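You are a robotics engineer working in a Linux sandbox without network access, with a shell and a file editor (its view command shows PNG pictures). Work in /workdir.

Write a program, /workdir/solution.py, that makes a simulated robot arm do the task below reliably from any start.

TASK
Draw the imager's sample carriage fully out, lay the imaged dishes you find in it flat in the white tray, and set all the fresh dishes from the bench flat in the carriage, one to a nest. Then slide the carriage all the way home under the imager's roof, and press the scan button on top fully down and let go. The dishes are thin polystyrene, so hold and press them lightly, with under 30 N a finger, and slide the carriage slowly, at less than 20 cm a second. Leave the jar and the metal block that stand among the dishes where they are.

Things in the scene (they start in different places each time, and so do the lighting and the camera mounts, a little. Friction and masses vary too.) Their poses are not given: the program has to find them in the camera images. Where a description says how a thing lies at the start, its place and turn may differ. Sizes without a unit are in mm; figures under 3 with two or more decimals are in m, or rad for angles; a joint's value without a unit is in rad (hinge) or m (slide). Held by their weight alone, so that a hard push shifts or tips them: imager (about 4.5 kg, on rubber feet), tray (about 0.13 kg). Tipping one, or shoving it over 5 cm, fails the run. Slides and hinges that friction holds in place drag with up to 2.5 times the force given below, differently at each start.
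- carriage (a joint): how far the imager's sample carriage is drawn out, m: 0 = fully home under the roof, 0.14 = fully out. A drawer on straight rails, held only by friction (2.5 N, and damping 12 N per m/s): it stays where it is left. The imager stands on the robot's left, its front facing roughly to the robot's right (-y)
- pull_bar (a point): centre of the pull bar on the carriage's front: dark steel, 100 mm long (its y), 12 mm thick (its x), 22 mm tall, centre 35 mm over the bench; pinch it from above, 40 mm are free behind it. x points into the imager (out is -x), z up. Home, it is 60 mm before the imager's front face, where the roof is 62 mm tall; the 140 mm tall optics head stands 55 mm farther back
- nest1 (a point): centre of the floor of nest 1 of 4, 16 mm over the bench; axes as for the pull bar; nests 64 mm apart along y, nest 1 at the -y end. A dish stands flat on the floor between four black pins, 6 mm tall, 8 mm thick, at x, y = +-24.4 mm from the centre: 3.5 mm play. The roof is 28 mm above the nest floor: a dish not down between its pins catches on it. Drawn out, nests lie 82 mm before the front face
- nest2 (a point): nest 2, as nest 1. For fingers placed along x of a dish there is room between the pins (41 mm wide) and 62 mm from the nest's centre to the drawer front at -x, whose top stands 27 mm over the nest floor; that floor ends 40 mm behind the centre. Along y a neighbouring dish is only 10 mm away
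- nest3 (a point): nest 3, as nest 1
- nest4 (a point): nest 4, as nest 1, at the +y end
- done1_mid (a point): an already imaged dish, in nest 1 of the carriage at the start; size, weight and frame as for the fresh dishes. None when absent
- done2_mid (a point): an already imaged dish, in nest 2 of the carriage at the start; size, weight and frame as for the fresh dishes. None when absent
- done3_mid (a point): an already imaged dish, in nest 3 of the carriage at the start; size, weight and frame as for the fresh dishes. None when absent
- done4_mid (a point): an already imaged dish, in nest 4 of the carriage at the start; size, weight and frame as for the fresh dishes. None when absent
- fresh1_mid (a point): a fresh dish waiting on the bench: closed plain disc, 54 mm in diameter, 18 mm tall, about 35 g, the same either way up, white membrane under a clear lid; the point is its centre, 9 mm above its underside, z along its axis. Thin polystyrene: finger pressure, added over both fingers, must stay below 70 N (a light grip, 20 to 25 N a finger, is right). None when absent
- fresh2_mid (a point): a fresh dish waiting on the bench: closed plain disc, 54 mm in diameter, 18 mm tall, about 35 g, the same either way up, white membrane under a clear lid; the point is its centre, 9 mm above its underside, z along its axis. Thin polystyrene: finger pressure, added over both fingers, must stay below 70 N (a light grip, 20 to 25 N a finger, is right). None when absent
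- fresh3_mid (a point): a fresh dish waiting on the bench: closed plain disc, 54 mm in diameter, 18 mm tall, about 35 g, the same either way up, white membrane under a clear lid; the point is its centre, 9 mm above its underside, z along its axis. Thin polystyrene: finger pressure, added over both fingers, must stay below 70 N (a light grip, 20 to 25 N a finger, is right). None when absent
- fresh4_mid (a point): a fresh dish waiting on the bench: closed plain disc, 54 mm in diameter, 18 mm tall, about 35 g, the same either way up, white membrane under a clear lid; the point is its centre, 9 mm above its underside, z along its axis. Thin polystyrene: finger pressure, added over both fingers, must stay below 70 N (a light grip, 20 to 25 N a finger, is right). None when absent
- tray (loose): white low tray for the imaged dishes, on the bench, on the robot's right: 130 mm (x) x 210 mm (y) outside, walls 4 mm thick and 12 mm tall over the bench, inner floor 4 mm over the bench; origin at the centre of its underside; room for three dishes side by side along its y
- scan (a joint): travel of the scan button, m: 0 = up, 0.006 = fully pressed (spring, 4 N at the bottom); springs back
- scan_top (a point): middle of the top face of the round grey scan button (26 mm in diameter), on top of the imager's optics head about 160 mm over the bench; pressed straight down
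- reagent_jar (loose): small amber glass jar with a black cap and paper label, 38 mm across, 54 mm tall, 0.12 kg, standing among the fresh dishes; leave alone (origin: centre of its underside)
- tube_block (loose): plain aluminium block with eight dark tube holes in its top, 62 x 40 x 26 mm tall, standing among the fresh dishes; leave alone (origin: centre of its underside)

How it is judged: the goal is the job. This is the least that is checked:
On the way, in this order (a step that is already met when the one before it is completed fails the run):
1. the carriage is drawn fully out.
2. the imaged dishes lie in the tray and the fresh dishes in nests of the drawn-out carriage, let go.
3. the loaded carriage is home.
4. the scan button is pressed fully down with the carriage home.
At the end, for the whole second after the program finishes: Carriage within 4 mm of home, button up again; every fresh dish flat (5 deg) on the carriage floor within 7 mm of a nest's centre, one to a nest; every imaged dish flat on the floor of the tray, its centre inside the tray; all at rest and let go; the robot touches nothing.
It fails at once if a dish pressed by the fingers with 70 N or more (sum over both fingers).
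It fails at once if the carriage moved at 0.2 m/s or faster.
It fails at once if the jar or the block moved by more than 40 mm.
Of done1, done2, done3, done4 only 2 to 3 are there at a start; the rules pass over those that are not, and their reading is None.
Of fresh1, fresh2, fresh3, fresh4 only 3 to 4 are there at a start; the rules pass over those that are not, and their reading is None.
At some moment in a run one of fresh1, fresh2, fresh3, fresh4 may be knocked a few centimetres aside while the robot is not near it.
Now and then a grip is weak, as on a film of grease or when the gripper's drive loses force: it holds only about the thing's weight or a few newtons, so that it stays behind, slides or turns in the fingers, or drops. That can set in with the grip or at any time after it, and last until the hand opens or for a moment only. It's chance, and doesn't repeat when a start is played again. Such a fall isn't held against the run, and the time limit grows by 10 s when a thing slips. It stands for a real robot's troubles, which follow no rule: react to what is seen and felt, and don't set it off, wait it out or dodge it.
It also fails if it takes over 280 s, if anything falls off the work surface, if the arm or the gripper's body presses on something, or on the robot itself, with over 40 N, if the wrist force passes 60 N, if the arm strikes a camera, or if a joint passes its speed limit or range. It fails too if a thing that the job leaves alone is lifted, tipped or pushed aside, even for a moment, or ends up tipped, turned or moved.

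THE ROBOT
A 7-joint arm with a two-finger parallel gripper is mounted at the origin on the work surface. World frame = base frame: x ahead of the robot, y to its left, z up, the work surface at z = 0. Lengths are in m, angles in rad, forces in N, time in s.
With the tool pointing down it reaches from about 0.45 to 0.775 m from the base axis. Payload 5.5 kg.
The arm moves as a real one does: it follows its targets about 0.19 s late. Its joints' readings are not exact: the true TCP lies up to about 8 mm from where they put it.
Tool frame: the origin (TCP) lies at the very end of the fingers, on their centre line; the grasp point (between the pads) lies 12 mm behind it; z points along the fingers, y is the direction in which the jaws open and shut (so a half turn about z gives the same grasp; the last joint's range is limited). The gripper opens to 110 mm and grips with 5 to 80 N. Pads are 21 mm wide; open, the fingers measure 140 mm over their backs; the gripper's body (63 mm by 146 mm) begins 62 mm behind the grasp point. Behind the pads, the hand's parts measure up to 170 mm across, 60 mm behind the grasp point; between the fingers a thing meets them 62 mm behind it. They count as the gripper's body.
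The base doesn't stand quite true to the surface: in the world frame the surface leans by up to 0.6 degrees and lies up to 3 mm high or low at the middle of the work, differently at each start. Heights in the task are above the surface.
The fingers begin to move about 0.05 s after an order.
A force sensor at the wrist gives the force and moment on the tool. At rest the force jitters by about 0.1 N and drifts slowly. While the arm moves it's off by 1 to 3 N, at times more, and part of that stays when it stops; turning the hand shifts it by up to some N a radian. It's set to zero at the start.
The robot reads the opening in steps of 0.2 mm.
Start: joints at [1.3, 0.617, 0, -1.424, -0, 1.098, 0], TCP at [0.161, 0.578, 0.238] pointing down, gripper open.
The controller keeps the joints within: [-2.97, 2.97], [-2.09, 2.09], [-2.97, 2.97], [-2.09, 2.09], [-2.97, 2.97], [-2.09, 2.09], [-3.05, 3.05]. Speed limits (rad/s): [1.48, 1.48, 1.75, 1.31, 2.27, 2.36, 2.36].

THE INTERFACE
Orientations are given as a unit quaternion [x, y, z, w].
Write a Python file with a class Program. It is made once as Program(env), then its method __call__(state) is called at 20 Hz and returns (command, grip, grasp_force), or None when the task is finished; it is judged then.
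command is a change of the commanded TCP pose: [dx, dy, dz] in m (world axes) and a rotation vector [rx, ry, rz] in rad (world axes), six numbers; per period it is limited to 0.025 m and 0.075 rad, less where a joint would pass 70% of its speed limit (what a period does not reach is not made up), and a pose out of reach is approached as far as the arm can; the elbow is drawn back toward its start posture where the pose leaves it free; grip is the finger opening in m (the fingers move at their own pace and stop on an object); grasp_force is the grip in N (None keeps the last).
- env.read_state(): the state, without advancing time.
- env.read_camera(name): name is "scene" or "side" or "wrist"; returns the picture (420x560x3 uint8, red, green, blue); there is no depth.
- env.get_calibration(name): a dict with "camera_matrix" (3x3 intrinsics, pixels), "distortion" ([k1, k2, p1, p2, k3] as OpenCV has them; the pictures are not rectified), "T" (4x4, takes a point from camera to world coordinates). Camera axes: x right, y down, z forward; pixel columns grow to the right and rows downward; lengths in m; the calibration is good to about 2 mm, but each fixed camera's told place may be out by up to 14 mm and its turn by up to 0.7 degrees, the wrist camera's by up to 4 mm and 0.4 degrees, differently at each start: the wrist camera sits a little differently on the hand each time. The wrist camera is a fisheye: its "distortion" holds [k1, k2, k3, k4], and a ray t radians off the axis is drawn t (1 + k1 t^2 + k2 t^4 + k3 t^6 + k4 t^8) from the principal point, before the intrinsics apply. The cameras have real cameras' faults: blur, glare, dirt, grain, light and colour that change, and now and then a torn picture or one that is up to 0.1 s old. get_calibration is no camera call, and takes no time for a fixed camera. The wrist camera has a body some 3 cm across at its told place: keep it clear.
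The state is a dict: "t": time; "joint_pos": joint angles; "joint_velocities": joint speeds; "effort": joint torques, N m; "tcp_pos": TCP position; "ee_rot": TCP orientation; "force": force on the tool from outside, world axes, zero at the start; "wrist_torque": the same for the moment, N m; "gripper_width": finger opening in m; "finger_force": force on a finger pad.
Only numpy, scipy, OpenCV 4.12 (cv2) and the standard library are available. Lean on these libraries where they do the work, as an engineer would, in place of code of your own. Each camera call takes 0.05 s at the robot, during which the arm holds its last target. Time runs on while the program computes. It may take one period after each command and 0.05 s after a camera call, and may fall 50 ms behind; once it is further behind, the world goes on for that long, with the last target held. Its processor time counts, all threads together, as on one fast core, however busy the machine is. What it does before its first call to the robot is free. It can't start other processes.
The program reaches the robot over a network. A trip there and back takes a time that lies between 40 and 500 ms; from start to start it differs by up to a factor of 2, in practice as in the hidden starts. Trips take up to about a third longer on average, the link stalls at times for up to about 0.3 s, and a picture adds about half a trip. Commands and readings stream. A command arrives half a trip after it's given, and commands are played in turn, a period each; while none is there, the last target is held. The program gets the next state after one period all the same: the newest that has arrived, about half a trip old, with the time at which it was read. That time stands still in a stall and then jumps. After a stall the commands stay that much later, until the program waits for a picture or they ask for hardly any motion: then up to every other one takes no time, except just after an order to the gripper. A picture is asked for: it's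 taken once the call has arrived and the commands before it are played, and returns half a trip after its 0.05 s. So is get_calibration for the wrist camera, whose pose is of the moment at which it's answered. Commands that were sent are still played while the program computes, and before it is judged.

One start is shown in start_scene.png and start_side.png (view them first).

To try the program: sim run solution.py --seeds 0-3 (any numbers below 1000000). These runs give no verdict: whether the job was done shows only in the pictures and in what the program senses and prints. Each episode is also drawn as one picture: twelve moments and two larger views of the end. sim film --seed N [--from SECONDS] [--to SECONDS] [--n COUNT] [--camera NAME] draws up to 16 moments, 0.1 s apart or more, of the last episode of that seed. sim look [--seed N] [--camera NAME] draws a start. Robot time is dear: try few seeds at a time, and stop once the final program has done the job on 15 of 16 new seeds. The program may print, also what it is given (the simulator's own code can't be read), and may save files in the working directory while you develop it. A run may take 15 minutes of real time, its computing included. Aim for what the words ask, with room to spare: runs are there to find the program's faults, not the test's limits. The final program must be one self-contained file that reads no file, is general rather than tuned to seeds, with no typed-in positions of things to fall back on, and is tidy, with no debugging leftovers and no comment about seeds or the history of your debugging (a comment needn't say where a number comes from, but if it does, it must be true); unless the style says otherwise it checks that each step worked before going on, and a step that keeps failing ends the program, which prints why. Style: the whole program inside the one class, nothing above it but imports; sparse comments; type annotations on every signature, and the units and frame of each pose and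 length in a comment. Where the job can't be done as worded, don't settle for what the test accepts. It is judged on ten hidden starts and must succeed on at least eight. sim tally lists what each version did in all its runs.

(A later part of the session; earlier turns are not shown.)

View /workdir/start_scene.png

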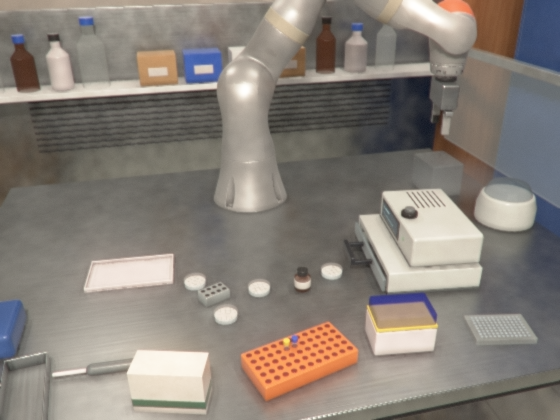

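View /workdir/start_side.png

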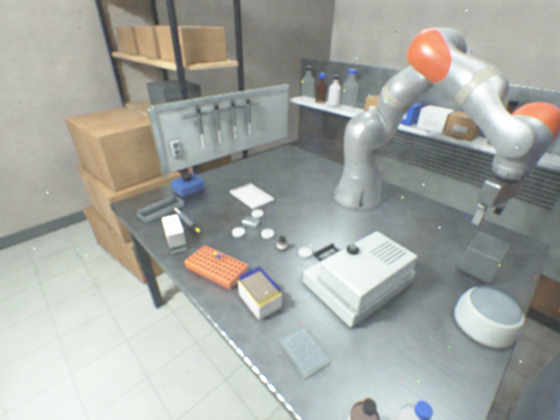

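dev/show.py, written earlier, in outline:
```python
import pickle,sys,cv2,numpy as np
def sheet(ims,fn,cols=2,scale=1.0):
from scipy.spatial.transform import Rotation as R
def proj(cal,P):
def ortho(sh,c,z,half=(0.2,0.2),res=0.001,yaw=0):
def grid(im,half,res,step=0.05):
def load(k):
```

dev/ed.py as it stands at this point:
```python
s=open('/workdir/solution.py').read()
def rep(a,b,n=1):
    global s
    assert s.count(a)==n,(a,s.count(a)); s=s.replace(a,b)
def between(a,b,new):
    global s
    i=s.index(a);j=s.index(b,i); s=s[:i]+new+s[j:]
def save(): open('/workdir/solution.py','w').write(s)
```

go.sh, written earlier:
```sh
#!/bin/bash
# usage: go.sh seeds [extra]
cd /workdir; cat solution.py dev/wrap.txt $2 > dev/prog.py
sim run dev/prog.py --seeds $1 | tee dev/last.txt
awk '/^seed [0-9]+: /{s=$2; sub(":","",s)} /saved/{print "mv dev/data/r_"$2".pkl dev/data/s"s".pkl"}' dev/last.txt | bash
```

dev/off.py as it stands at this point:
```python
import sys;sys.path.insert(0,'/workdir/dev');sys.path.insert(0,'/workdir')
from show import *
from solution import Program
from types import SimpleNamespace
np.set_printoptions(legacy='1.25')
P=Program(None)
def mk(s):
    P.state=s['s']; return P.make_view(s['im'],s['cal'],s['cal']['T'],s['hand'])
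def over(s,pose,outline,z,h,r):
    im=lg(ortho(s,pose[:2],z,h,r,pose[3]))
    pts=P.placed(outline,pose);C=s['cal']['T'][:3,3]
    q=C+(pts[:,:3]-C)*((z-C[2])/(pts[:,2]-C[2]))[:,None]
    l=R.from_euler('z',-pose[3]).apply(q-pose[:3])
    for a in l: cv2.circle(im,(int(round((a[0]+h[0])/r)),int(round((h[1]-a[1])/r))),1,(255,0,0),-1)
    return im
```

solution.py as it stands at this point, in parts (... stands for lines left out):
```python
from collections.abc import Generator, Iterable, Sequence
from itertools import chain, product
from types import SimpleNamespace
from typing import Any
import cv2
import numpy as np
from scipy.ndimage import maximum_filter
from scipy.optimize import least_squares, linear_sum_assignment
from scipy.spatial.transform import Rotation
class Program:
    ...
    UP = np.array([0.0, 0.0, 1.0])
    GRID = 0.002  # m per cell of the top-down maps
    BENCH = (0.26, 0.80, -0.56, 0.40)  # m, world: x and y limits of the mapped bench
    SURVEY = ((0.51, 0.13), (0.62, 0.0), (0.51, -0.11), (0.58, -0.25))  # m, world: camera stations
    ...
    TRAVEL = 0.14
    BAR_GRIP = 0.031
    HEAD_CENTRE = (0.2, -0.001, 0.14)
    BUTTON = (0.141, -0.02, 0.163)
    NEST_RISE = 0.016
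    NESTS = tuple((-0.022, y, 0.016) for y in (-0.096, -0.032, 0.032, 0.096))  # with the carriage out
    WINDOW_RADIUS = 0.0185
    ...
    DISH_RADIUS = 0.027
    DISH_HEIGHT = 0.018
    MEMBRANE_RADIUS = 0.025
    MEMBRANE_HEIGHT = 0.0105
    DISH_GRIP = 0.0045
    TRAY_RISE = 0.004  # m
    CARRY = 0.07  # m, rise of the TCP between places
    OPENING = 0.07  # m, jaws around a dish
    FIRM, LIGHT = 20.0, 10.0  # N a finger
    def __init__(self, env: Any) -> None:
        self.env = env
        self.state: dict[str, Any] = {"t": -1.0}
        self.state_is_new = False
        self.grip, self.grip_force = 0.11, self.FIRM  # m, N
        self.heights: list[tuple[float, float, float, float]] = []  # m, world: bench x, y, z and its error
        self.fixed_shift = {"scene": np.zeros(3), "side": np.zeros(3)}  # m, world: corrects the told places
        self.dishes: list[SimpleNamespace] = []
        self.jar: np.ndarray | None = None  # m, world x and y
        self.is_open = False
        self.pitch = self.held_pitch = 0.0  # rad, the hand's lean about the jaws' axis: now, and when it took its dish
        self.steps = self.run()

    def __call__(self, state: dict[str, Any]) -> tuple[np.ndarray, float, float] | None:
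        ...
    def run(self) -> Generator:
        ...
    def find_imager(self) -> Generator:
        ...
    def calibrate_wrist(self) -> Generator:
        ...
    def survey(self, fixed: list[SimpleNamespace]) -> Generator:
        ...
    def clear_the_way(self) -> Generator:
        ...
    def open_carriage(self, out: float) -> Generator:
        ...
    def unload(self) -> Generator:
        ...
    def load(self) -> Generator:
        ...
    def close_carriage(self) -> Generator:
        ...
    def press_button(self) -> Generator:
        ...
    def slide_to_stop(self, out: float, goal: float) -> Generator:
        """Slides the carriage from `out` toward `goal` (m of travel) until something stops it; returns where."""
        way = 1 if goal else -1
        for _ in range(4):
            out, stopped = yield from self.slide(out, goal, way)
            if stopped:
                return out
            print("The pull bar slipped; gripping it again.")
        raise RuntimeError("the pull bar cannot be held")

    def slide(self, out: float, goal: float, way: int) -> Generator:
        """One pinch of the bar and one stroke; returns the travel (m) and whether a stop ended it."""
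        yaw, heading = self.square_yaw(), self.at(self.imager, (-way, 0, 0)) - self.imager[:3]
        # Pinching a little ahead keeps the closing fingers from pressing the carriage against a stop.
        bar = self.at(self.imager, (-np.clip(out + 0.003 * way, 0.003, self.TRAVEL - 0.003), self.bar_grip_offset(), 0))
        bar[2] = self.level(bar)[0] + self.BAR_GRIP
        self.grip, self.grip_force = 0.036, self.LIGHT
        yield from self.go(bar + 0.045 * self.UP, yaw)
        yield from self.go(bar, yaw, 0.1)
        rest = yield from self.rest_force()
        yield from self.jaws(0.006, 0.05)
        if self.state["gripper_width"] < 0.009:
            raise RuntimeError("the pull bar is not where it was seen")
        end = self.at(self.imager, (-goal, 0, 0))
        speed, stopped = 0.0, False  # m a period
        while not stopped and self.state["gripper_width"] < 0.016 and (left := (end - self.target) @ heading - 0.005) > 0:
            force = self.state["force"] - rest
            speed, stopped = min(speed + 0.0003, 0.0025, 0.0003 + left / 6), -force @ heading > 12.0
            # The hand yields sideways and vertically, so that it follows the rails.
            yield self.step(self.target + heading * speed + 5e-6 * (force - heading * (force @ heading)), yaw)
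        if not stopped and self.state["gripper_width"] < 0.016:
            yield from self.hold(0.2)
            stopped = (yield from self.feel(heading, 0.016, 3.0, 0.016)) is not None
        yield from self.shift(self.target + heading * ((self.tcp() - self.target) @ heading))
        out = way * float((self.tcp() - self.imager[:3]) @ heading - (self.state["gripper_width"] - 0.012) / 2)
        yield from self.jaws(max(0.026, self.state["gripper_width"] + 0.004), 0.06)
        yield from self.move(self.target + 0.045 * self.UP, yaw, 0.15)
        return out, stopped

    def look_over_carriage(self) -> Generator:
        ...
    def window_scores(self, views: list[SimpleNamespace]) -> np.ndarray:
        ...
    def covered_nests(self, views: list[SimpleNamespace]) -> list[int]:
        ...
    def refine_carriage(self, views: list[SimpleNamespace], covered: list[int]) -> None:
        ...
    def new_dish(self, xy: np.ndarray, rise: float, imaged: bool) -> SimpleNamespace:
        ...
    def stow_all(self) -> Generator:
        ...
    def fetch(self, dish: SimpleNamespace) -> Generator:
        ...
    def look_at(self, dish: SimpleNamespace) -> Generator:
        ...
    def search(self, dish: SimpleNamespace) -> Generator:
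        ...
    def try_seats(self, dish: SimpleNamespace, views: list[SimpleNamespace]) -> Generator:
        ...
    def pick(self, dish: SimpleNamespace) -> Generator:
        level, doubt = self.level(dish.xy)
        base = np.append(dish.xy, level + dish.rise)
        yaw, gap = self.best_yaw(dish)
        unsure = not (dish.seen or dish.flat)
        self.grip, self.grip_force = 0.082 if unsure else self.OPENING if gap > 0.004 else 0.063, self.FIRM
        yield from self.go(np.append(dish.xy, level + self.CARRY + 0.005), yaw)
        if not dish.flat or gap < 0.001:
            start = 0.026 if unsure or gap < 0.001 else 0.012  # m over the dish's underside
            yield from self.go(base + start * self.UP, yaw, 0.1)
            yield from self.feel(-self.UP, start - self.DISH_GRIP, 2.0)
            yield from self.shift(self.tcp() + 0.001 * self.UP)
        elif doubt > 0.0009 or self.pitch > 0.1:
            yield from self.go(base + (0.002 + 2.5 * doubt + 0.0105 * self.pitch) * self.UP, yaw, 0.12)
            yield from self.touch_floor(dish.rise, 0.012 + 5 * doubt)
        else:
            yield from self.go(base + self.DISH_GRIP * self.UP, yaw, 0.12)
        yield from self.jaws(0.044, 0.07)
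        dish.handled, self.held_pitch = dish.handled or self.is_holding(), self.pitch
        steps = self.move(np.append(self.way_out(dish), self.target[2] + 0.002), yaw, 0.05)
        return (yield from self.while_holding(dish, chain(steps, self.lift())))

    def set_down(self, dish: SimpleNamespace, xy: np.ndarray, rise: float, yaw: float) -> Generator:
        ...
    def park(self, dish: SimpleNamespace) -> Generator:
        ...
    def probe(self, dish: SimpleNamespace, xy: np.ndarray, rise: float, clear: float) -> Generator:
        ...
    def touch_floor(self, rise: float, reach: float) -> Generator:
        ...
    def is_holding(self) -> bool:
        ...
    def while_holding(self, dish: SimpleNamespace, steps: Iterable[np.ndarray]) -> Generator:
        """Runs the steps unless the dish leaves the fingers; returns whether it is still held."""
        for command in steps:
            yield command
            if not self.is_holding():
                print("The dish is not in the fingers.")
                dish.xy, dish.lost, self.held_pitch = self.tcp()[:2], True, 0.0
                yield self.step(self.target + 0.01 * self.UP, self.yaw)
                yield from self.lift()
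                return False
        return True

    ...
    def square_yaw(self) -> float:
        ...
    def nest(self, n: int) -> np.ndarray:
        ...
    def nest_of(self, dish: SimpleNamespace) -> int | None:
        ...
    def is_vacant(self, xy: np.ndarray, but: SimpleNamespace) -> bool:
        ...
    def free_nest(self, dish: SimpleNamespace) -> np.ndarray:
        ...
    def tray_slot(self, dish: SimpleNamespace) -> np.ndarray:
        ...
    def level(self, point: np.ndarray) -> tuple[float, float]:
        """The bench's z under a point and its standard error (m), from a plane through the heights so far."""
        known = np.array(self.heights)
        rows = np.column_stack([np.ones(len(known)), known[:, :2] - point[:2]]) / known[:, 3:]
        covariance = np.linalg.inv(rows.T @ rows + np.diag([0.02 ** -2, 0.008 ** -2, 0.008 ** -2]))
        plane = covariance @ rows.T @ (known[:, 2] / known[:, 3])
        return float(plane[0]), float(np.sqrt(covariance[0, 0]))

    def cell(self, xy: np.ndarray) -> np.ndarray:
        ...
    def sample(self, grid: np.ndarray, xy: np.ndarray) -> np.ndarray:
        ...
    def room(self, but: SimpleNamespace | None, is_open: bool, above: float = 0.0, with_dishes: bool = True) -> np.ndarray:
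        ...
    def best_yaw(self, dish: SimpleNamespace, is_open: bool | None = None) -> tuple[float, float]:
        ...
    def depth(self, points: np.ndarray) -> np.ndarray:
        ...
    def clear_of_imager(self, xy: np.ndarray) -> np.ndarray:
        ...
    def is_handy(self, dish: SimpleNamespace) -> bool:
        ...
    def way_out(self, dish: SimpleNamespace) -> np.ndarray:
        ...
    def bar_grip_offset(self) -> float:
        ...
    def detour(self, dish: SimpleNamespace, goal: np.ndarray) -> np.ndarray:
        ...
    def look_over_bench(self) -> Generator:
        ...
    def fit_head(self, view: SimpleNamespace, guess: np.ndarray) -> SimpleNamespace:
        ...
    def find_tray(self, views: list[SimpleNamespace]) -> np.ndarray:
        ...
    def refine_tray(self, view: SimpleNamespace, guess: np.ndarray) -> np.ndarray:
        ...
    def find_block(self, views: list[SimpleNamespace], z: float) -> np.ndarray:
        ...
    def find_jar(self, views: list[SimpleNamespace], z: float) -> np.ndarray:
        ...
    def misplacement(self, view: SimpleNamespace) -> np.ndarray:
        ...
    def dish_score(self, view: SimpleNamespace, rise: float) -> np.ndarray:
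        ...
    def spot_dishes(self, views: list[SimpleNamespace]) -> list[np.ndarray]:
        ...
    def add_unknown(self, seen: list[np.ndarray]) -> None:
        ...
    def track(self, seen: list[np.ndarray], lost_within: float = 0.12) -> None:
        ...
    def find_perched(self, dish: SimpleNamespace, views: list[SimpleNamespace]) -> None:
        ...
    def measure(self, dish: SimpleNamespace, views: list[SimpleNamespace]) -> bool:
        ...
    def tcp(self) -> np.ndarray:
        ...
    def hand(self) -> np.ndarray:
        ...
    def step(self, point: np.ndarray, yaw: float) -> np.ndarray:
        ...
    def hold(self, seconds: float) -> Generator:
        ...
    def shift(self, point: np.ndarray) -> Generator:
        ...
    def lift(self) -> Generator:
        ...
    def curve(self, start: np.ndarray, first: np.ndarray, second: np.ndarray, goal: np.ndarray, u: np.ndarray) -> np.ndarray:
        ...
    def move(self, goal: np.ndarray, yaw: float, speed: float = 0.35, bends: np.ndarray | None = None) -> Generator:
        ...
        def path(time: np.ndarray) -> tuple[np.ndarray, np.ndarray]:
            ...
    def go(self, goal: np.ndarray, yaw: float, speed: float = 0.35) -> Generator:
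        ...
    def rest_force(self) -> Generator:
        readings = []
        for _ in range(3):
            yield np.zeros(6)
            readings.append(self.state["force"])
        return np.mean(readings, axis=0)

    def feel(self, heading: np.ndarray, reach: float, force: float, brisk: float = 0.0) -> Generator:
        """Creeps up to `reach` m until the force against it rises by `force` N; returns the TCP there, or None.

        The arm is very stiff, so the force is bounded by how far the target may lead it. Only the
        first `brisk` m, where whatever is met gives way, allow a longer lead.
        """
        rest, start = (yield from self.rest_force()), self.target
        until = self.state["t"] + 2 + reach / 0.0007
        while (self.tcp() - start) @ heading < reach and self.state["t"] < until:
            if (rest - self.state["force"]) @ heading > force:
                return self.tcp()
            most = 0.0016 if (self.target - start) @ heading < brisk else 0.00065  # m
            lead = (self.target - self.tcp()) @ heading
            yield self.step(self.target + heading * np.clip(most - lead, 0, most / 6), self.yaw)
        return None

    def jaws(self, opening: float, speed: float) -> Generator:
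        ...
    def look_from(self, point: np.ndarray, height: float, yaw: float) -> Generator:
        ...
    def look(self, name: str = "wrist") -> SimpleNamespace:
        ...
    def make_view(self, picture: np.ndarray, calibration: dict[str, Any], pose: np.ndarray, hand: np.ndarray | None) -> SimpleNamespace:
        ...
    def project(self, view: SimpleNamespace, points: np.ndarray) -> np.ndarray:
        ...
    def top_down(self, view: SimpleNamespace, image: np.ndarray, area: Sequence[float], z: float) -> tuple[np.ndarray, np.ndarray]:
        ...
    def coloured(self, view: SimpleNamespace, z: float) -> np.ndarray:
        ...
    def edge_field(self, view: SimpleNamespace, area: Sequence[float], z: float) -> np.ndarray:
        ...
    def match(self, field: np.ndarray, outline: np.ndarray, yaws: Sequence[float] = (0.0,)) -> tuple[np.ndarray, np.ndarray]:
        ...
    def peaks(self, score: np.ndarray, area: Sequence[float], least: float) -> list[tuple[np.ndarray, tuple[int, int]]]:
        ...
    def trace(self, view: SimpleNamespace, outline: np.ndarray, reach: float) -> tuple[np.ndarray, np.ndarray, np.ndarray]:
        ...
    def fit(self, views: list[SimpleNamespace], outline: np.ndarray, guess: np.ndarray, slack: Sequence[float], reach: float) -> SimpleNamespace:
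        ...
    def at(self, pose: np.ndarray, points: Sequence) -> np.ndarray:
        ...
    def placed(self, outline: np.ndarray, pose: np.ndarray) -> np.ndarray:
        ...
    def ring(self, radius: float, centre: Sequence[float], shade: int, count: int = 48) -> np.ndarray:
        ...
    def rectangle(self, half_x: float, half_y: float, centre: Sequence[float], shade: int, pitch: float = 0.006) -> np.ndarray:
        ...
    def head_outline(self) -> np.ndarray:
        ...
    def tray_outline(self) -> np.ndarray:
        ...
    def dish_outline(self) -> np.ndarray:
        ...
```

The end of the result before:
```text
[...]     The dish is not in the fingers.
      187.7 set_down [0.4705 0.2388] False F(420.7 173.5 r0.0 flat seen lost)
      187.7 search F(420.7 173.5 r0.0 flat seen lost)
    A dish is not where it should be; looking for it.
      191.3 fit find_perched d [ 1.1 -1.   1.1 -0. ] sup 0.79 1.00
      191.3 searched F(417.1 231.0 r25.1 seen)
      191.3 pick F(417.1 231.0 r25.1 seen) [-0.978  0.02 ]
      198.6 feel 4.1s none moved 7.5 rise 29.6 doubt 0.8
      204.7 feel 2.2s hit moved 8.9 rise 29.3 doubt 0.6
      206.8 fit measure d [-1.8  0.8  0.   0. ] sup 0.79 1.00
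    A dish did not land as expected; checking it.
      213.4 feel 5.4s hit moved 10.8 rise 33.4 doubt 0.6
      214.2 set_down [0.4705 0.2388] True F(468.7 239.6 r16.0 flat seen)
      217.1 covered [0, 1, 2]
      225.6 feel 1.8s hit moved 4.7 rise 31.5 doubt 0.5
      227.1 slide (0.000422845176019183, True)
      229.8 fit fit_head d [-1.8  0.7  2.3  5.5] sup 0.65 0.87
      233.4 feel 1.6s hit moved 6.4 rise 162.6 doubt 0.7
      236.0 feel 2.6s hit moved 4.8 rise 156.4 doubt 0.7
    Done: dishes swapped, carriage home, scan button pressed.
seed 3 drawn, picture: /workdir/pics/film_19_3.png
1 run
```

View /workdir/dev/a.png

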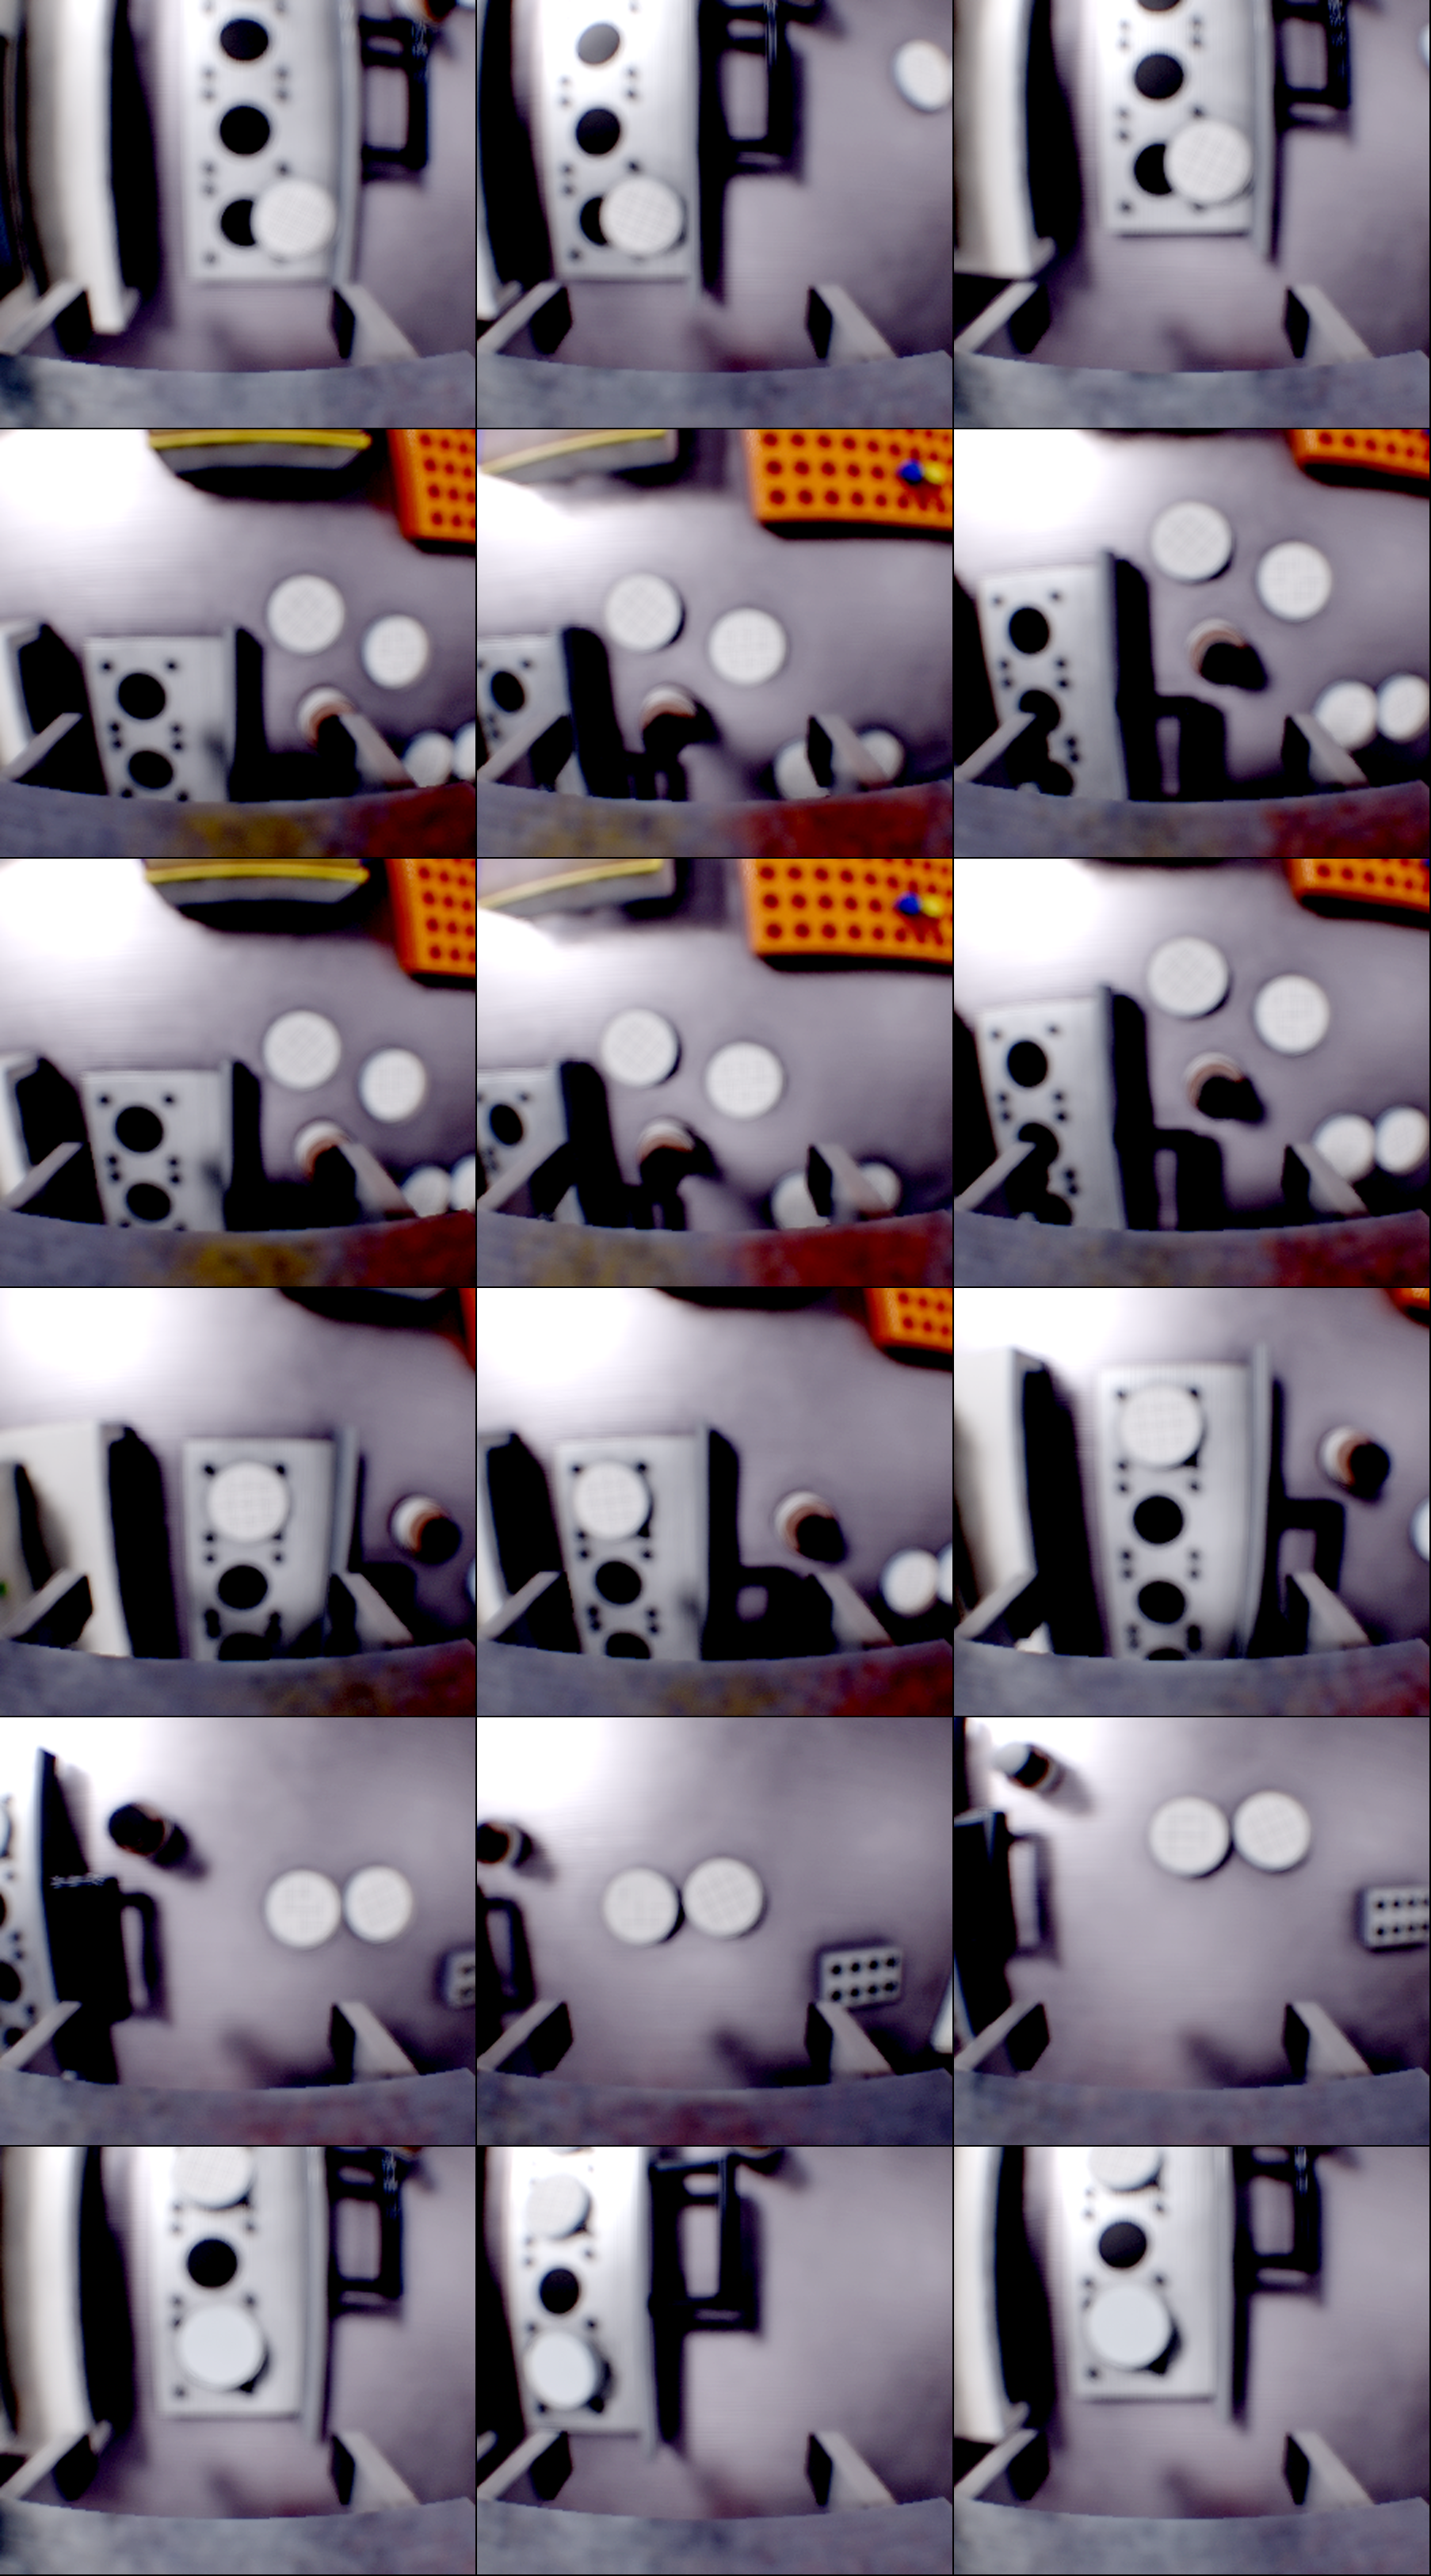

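```bash
cd /workdir; python3 -c "
import sys;sys.path.insert(0,'dev')
from show import *
sh,L=load(3)
for a,b in((102.3,104.3),(156.6,158.6),(88.5,91)):
  for r in L[(L[:,0]>a)&(L[:,0]<b)][::2]: print('%.2f z %.1f fz %.1f w %.1f ff %.1f cmd %.1f'%(r[0],r[3]*1e3,r[9],r[13]*1e3,r[14],r[15]*1e3))
  print()
print(np.array(sh[-1]['heights']))
"; sim tally | tail -4
```

```text
102.33 z 12.0 fz -0.9 w 70.1 ff 0.0 cmd 70.0
102.42 z 8.1 fz -0.6 w 70.1 ff 0.0 cmd 70.0
102.53 z 6.6 fz -0.0 w 70.1 ff 0.0 cmd 70.0
102.62 z 6.1 fz -0.1 w 70.1 ff 0.0 cmd 66.8
102.72 z 5.9 fz -0.2 w 70.1 ff 0.0 cmd 60.3
102.83 z 5.8 fz 0.0 w 65.4 ff 0.0 cmd 53.8
102.92 z 5.8 fz -0.0 w 59.1 ff 0.0 cmd 47.3
103.02 z 5.8 fz 0.4 w 53.5 ff 20.1 cmd 44.0
103.12 z 5.8 fz 0.4 w 53.3 ff 20.0 cmd 44.0
103.22 z 5.8 fz 0.4 w 53.7 ff 6.3 cmd 44.0
103.33 z 5.8 fz 0.1 w 54.0 ff 1.1 cmd 44.0
103.42 z 5.9 fz -0.2 w 54.0 ff 1.1 cmd 44.0
103.52 z 6.6 fz -0.5 w 53.8 ff 1.1 cmd 44.0
103.62 z 9.1 fz -0.9 w 53.8 ff 1.1 cmd 44.0
103.72 z 15.3 fz -2.1 w 53.8 ff 1.1 cmd 44.0
103.83 z 25.6 fz -1.1 w 47.7 ff 0.0 cmd 44.0
103.92 z 38.4 fz -0.3 w 44.4 ff 0.0 cmd 44.0
104.03 z 52.4 fz 1.1 w 44.0 ff 0.0 cmd 110.0
104.12 z 62.8 fz 1.2 w 44.0 ff 0.0 cmd 110.0
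104.22 z 68.2 fz 0.7 w 67.0 ff 0.0 cmd 110.0

156.65 z 7.1 fz -0.8 w 70.1 ff 0.0 cmd 70.0
156.75 z 5.6 fz -0.3 w 70.1 ff 0.0 cmd 70.0
156.85 z 5.0 fz -0.3 w 70.1 ff 0.0 cmd 66.8
156.95 z 4.8 fz -0.3 w 70.1 ff 0.0 cmd 60.3
157.05 z 4.8 fz -0.3 w 65.4 ff 0.0 cmd 53.8
157.15 z 4.8 fz -0.2 w 59.1 ff 0.0 cmd 47.3
157.25 z 4.7 fz -0.1 w 53.3 ff 20.0 cmd 44.0
157.35 z 4.7 fz -0.1 w 53.3 ff 20.0 cmd 44.0
157.45 z 4.7 fz 0.1 w 53.7 ff 4.7 cmd 44.0
157.55 z 4.7 fz -0.1 w 54.0 ff 1.1 cmd 44.0
157.64 z 4.7 fz -0.1 w 54.0 ff 1.1 cmd 44.0
157.75 z 5.1 fz -0.4 w 53.8 ff 1.1 cmd 44.0
157.85 z 6.5 fz -0.8 w 53.8 ff 1.1 cmd 44.0
157.95 z 10.6 fz -1.4 w 53.8 ff 1.1 cmd 44.0
158.05 z 19.0 fz -1.3 w 51.9 ff 0.0 cmd 44.0
158.15 z 30.7 fz -0.8 w 45.0 ff 0.0 cmd 44.0
158.25 z 44.2 fz -0.7 w 44.2 ff 0.0 cmd 44.0
158.35 z 57.2 fz 1.2 w 44.0 ff 0.0 cmd 110.0
158.45 z 64.9 fz 0.7 w 50.8 ff 0.0 cmd 110.0
158.55 z 68.5 fz 0.2 w 86.1 ff 0.0 cmd 110.0

88.55 z 20.1 fz -0.1 w 70.1 ff 0.0 cmd 70.0
88.65 z 20.0 fz -0.2 w 70.1 ff 0.0 cmd 70.0
88.75 z 19.8 fz 0.0 w 70.1 ff 0.0 cmd 70.0
88.85 z 19.7 fz -0.2 w 70.1 ff 0.0 cmd 70.0
88.95 z 19.6 fz -0.3 w 70.1 ff 0.0 cmd 70.0
89.05 z 19.4 fz -0.0 w 70.1 ff 0.0 cmd 70.0
89.15 z 19.3 fz -0.3 w 70.1 ff 0.0 cmd 70.0
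89.25 z 19.1 fz -0.1 w 70.1 ff 0.0 cmd 70.0
89.35 z 19.0 fz -0.0 w 70.1 ff 0.0 cmd 70.0
89.45 z 18.9 fz -0.0 w 70.1 ff 0.0 cmd 70.0
89.55 z 18.7 fz -0.2 w 70.1 ff 0.0 cmd 70.0
89.65 z 18.6 fz -0.0 w 70.1 ff 0.0 cmd 70.0
89.75 z 18.5 fz -0.2 w 70.1 ff 0.0 cmd 70.0
89.85 z 18.3 fz -0.2 w 70.1 ff 0.0 cmd 70.0
89.95 z 18.2 fz -0.0 w 70.1 ff 0.0 cmd 70.0
90.05 z 18.1 fz -0.0 w 70.1 ff 0.0 cmd 70.0
90.15 z 17.9 fz -0.2 w 70.1 ff 0.0 cmd 70.0
90.25 z 17.8 fz -0.0 w 70.1 ff 0.0 cmd 70.0
90.35 z 17.7 fz 0.2 w 70.1 ff 0.0 cmd 70.0
90.45 z 17.5 fz 0.3 w 70.1 ff 0.0 cmd 70.0
90.55 z 17.4 fz 2.2 w 70.1 ff 1.0 cmd 70.0
90.65 z 17.4 fz 4.4 w 70.1 ff 2.2 cmd 70.0
90.75 z 17.3 fz 7.0 w 70.1 ff 3.5 cmd 70.0
90.85 z 17.2 fz 9.2 w 70.1 ff 4.7 cmd 70.0
90.95 z 18.7 fz -0.0 w 70.1 ff 0.0 cmd 66.8

[[ 0.4953  0.4601  0.0033  0.003 ]
 [ 0.4705  0.2389 -0.0005  0.0007]
 [ 0.4637 -0.3534 -0.0006  0.0007]
 [ 0.5987  0.2381  0.0014  0.0007]]
version 8, dev/prog.py: 1 runs, on seeds 3; peak wrist force 15 N, highest fall 44 mm, largest shift of a thing to be left alone 0 mm
version 9, dev/prog.py: 1 runs, on seeds 2; peak wrist force 17 N, highest fall 8 mm, largest shift of a thing to be left alone 0 mm
version 10, dev/prog.py: 1 runs, on seeds 3; peak wrist force 15 N, highest fall 37 mm, largest shift of a thing to be left alone 0 mm
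The program as it stands hasn't run.
```

```bash
cd /workdir; python3 - <<'EOF'
import sys;sys.path.insert(0,'/workdir/dev')
from ed import *
rep('''        yield from self.jaws(0.044, 0.07)
''','''        opening = self.grip
        for _ in range(3):
            yield from self.jaws(0.044, 0.07)
            if not self.is_holding() or self.state["finger_force"] > self.FIRM / 2:
                break
            print("The grip feels weak; gripping again.")
            yield from self.jaws(opening, 0.07)
''')
rep('''                dish.xy, dish.lost, self.held_pitch = self.tcp()[:2], True, 0.0
''','''                dish.lost = dish.rise > 0 or np.linalg.norm(self.tcp()[:2] - dish.xy) > 0.005
                dish.xy, self.held_pitch = self.tcp()[:2], 0.0
''')
rep("[0.02 ** -2, 0.008 ** -2, 0.008 ** -2]","[0.02 ** -2, 0.009 ** -2, 0.009 ** -2]")
between("        way = 1 if goal else -1\n","    def slide(",'''        way, last_stop = (1 if goal else -1), np.inf
        for _ in range(5):
            out, stopped = yield from self.slide(out, goal, way)
            if stopped and (abs(out - goal) < 0.008 or abs(out - last_stop) < 0.025):
                return out
            last_stop = out if stopped else last_stop
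            print("The carriage has not reached its stop; taking the bar again.")
        raise RuntimeError("the pull bar cannot be held")

''')
between("        speed, stopped = 0.0, False","        yield from self.shift(self.target + heading",'''        speed, stopped, loads = 0.0, False, []  # m a period; N
        while not stopped and self.state["gripper_width"] < 0.016 and (left := (end - self.target) @ heading - 0.005) > 0:
            force = self.state["force"] - rest
            loads.append(-force @ heading)
            if len(loads) > 20:
                self.drag = float(np.median(loads[8:]))
            speed, stopped = min(speed + 0.0003, 0.0025, 0.0003 + left / 6), loads[-1] > self.drag + 5
            # The hand yields sideways and vertically, so that it follows the rails.
            yield self.step(self.target + heading * speed + 5e-6 * (force - heading * (force @ heading)), yaw)
        if not stopped and self.state["gripper_width"] < 0.016:
            stopped = (yield from self.feel(heading, 0.016, self.drag + 3.5, 0.016, rest)) is not None
''')
rep("        self.is_open = False\n","        self.is_open = False\n        self.drag = 6.5  # N, of the carriage: the most to expect until it is measured\n")
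rep("force: float, brisk: float = 0.0) -> Generator:","force: float, brisk: float = 0.0, rest: np.ndarray | None = None) -> Generator:")
rep("        rest, start = (yield from self.rest_force()), self.target\n        until = self.state[\"t\"] + 2 + reach / 0.0007\n","        if rest is None:\n            rest = yield from self.rest_force()\n        start, until = self.target, self.state[\"t\"] + 2 + reach / 0.0007\n")
rep("rises by `force` N; returns the TCP there, or None.","is `force` N over `rest`; returns the TCP there, or None.")
save()
w=open('/workdir/dev/wrap.txt').read()
w=w.replace("def feel(self,h,reach,force,brisk=0.0):","def feel(self,h,reach,force,brisk=0.0,rest=None):").replace("super().feel(h,reach,force,brisk)","super().feel(h,reach,force,brisk,rest)").replace("self._p('slide',r)","self._p('slide',r,'drag %.1f'%self.drag)")
open('/workdir/dev/wrap.txt','w').write(w)
EOF
dev/go.sh 5,6,10,11 > /dev/null; grep -v -E "fit measure|feel .* hit|fit_head" dev/last.txt | cut -c1-330
```

```text
seed 5: ran (220.68 s, 2.36 s of it while the program computed)
  peaks (forces smoothed over 0.04 s; joint_speed as a share of its limit): {'wrist_N': 21.4, 'joint_speed': 0.62}
  printed:
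    saved 74642
      17.2 tray [ 0.532  -0.246   0.0051 -0.2618] [ 0.5309 -0.2449 -0.0017 -0.2814]
      17.2 imager [0.5185 0.2657 0.0058 1.4741] block [ 0.564  -0.076   0.0051  1.9199] jar [0.578 0.012] {'scene': array([0.004, 0.006, 0.   ]), 'side': array([0., 0., 0.])} ['F(638.0 -42.0 r0.0 flat)', 'F(700.0 22.0 r0.0 flat)', 'F(336.0 -262.0 r0.0 flat)', 'F(420.0 54.0 r0.0 flat)', 'F(720.0 -34.0 r0.0 flat)']
      30.5 slide (0.14093760520503848, True) drag 5.8
      33.3 covered [0, 3]
      33.3 fit refine_carriage d [ 2.   0.5 -3.6 11.6] sup 0.76 1.00
      33.3 pick I(425.0 252.3 r16.0 flat seen) [-0.085  0.01 ]
      63.1 set_down [ 0.5434 -0.2017] True I(544.4 -201.4 r4.0 flat seen)
      63.1 pick I(613.6 232.6 r16.0 flat seen) [-0.085  0.01 ]
      83.0 set_down [ 0.5184 -0.2882] True I(518.2 -290.3 r4.0 flat seen)
      87.6 covered []
      87.6 fit refine_carriage d [ 0.6 -0.1 -1.8 -9.7] sup 0.71 0.88
      90.5 pick F(437.4 10.3 r0.0 flat seen) [-0.064  0.065]
    The grip feels weak; gripping again.
    A dish did not land as expected; checking it.
      111.6 set_down [0.6145 0.2341] True F(614.5 234.1 r16.0 flat)
      113.1 pick F(700.0 22.0 r0.0 flat seen) [-0.579  0.008]
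      125.9 set_down [0.5508 0.2402] True F(550.9 240.4 r16.0 flat seen)
      127.8 pick F(638.5 -44.0 r0.0 flat seen) [-0.069  0.029]
      142.1 set_down [0.4871 0.2463] True F(487.5 245.9 r16.0 flat seen)
      144.2 search F(712.0 -48.0 r0.0 flat)
    A dish is not where it should be; looking for it.
      157.9 searched F(594.0 118.0 r0.0 flat lost)
      160.7 search F(636.0 -132.0 r0.0 flat)
    A dish is not where it should be; looking for it.
      174.7 searched F(594.0 118.0 r0.0 flat lost)
      177.7 pick F(332.9 -266.7 r0.0 flat seen) [-0.065  0.101]
      196.4 set_down [0.4234 0.2523] True F(423.9 252.1 r16.0 flat seen)
      198.8 covered [0, 1, 2, 3]
      208.9 slide (-0.00012676591907550985, True) drag 5.8
    Done: dishes swapped, carriage home, scan button pressed.
seed 6: ran (205.26 s, 2.0 s of it while the program computed)
  peaks (forces smoothed over 0.04 s; joint_speed as a share of its limit): {'wrist_N': 17.27, 'joint_speed': 0.61}
  printed:
    saved 82934
      17.2 tray [ 0.412  -0.338   0.0072  0.    ] [ 0.4124 -0.3371  0.0072 -0.0123]
      17.2 imager [0.463  0.3009 0.0084 1.5103] block [ 0.526  -0.146   0.0072  1.5708] jar [ 0.542 -0.054] {'scene': array([0., 0., 0.]), 'side': array([-0.004, -0.026,  0.   ])} ['F(526.0 76.0 r0.0 flat)', 'F(710.0 -136.0 r0.0 flat)', 'F(432.0 -120.0 r0.0 flat)', 'F(598.0 -248.0 r0.0 flat)']
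      31.6 slide (0.14157052578673207, True) drag 6.2
      34.3 covered [1, 2, 3]
      34.3 fit refine_carriage d [ 0.7  1.4 -1.   0. ] sup 0.72 1.00
      34.3 pick I(366.5 284.7 r16.0 flat) [-0.06  0.01]
      62.6 set_down [ 0.4132 -0.2731] True I(413.2 -273.1 r4.0 flat)
      62.6 pick I(430.4 280.8 r16.0 flat) [-0.06  0.01]
      82.6 set_down [ 0.4116 -0.4011] True I(412.2 -397.1 r4.0 flat seen)
      82.6 pick I(494.3 276.9 r16.0 flat) [-0.06  0.01]
    A dish did not land as expected; checking it.
      112.7 set_down [ 0.4124 -0.3371] True I(413.3 -336.0 r4.0 flat seen)
      117.8 covered []
      117.8 fit refine_carriage d [-0.5 -0.3  1.8  2.5] sup 0.74 0.88
      119.4 pick F(527.0 75.4 r0.0 flat seen) [-0.032  0.028]
      132.5 set_down [0.5577 0.273 ] True F(557.7 273.0 r16.0 flat)
      135.0 pick F(433.4 -123.3 r0.0 flat seen) [-0.015  0.058]
      148.0 set_down [0.4938 0.2767] True F(493.8 276.7 r16.0 flat)
      150.6 search F(710.0 -136.0 r0.0 flat)
    A dish is not where it should be; looking for it.
      161.4 searched F(710.0 -136.0 r0.0 flat lost)
      163.2 pick F(599.2 -248.8 r0.0 flat seen) [-0.045  0.046]
      181.3 set_down [0.4299 0.2804] True F(429.9 280.4 r16.0 flat)
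      183.8 covered [0, 1, 2]
      193.6 slide (0.00040356886729584835, True) drag 6.0
    Done: dishes swapped, carriage home, scan button pressed.
seed 10: ran (171.22 s, 2.17 s of it while the program computed)
  peaks (forces smoothed over 0.04 s; joint_speed as a share of its limit): {'wrist_N': 18.01, 'joint_speed': 0.56}
  printed:
    saved 78460
      16.5 tray [ 0.42   -0.39    0.0022  0.2618] [ 0.421  -0.3908  0.0001  0.2704]
      16.5 imager [0.4944 0.1501 0.0025 1.4237] block [ 0.538  -0.094   0.0022  1.7453] jar [0.572 0.008] {'scene': array([-0.008, -0.018,  0.   ]), 'side': array([-0.002, -0.024,  0.   ])} ['F(450.0 -138.0 r0.0 flat)', 'F(652.0 -262.0 r0.0 flat)', 'F(524.0 -250.0 r0.0 flat)', 'F(570.0 -260.0 r0.0 flat)']
      30.3 slide (0.1415234530449426, True) drag 6.0
      33.1 covered [2, 3]
      33.1 fit refine_carriage d [-0.5  0.3 -1.6 -0.6] sup 0.80 1.00
      33.1 pick I(395.6 141.2 r16.0 flat) [-0.148  0.01 ]
      59.8 set_down [ 0.409  -0.3475] True I(407.8 -347.8 r4.0 flat seen)
      59.8 pick I(458.9 131.8 r16.0 flat) [-0.148  0.01 ]
      76.3 set_down [ 0.4331 -0.4342] True I(432.0 -434.3 r4.0 flat seen)
      80.5 covered []
      80.5 fit refine_carriage d [-0.2  0.3 -2.4 -2. ] sup 0.86 0.92
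      82.5 pick F(449.5 -140.7 r0.0 flat seen) [-0.129  0.05 ]
      99.9 set_down [0.5852 0.1131] True F(585.2 113.1 r16.0 flat)
      102.0 search F(524.0 -250.0 r0.0 flat)
    A dish is not where it should be; looking for it.
      112.9 searched F(524.0 -250.0 r0.0 flat lost)
      114.7 pick F(570.0 -261.5 r0.0 flat seen) [-0.168  0.044]
      127.9 set_down [0.5219 0.1227] True F(521.9 122.7 r16.0 flat)
      130.1 pick F(652.4 -262.3 r0.0 flat seen) [-0.12   0.054]
      147.2 set_down [0.4586 0.1322] True F(458.6 132.2 r16.0 flat)
      149.7 covered [0, 1, 2]
      160.0 slide (-0.0003486758931977497, True) drag 5.9
    Done: dishes swapped, carriage home, scan button pressed.
seed 11: ran (208.67 s, 1.76 s of it while the program computed)
  peaks (forces smoothed over 0.04 s; joint_speed as a share of its limit): {'wrist_N': 19.4, 'joint_speed': 0.63}
  printed:
    saved 84524
      16.2 tray [ 0.422 -0.376 -0.003  0.   ] [ 0.4222 -0.3782  0.0016 -0.0242]
      16.2 imager [ 0.3971  0.2507 -0.0035  1.3687] block [ 0.656  -0.08   -0.003   1.5708] jar [ 0.55  -0.072] {'scene': array([0., 0., 0.]), 'side': array([0., 0., 0.])} ['F(602.0 -244.0 r0.0 flat)', 'F(550.0 46.0 r0.0 flat)', 'F(530.0 -172.0 r0.0 flat)', 'F(464.0 -76.0 r0.0 flat)']
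      29.9 slide (0.14169340137048736, True) drag 4.5
      32.8 covered [1, 2, 3]
      32.8 fit refine_carriage d [ 3.4  0.6 -0.3  0. ] sup 0.77 1.00
      32.8 pick I(301.8 247.3 r16.0 flat) [-0.202  0.01 ]
    A dish did not land as expected; checking it.
      68.1 set_down [ 0.4238 -0.3142] True I(424.8 -312.8 r4.0 flat seen)
      68.1 pick I(365.2 235.4 r16.0 flat seen) [-0.202  0.01 ]
      85.3 set_down [ 0.4207 -0.4421] True I(421.3 -442.0 r4.0 flat seen)
      85.3 pick I(426.1 223.4 r16.0 flat seen) [-0.202  0.01 ]
      105.7 set_down [ 0.4222 -0.3782] True I(423.0 -378.4 r4.0 flat seen)
      110.3 covered []
      110.3 fit refine_carriage d [-0.5  0.5 -1.1 -0.2] sup 0.76 0.92
      112.3 pick F(551.4 48.7 r0.0 flat seen) [-0.174  0.034]
      127.3 set_down [0.4893 0.2093] True F(489.3 211.0 r16.0 flat seen)
      130.2 pick F(499.0 -66.1 r0.0 flat seen) [-0.219  0.024]
      143.1 set_down [0.4266 0.2221] True F(427.2 223.1 r16.0 flat seen)
      145.5 pick F(531.9 -168.9 r0.0 flat seen) [-0.22   0.026]
      160.5 set_down [0.3639 0.235 ] True F(364.1 235.6 r16.0 flat seen)
      163.4 pick F(603.2 -240.0 r0.0 flat seen) [-0.204  0.078]
    A dish did not land as expected; checking it.
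      184.7 set_down [0.3012 0.2478] True F(301.2 247.8 r16.0 flat)
      187.1 covered [0, 1, 2, 3]
      196.8 slide (0.000605974898251327, True) drag 4.6
    Done: dishes swapped, carriage home, scan button pressed.
seed 5 drawn, picture: /workdir/pics/film_23_5.png
seed 6 drawn, picture: /workdir/pics/film_23_6.png
seed 10 drawn, picture: /workdir/pics/film_23_10.png
seed 11 drawn, picture: /workdir/pics/film_23_11.png
4 run
```

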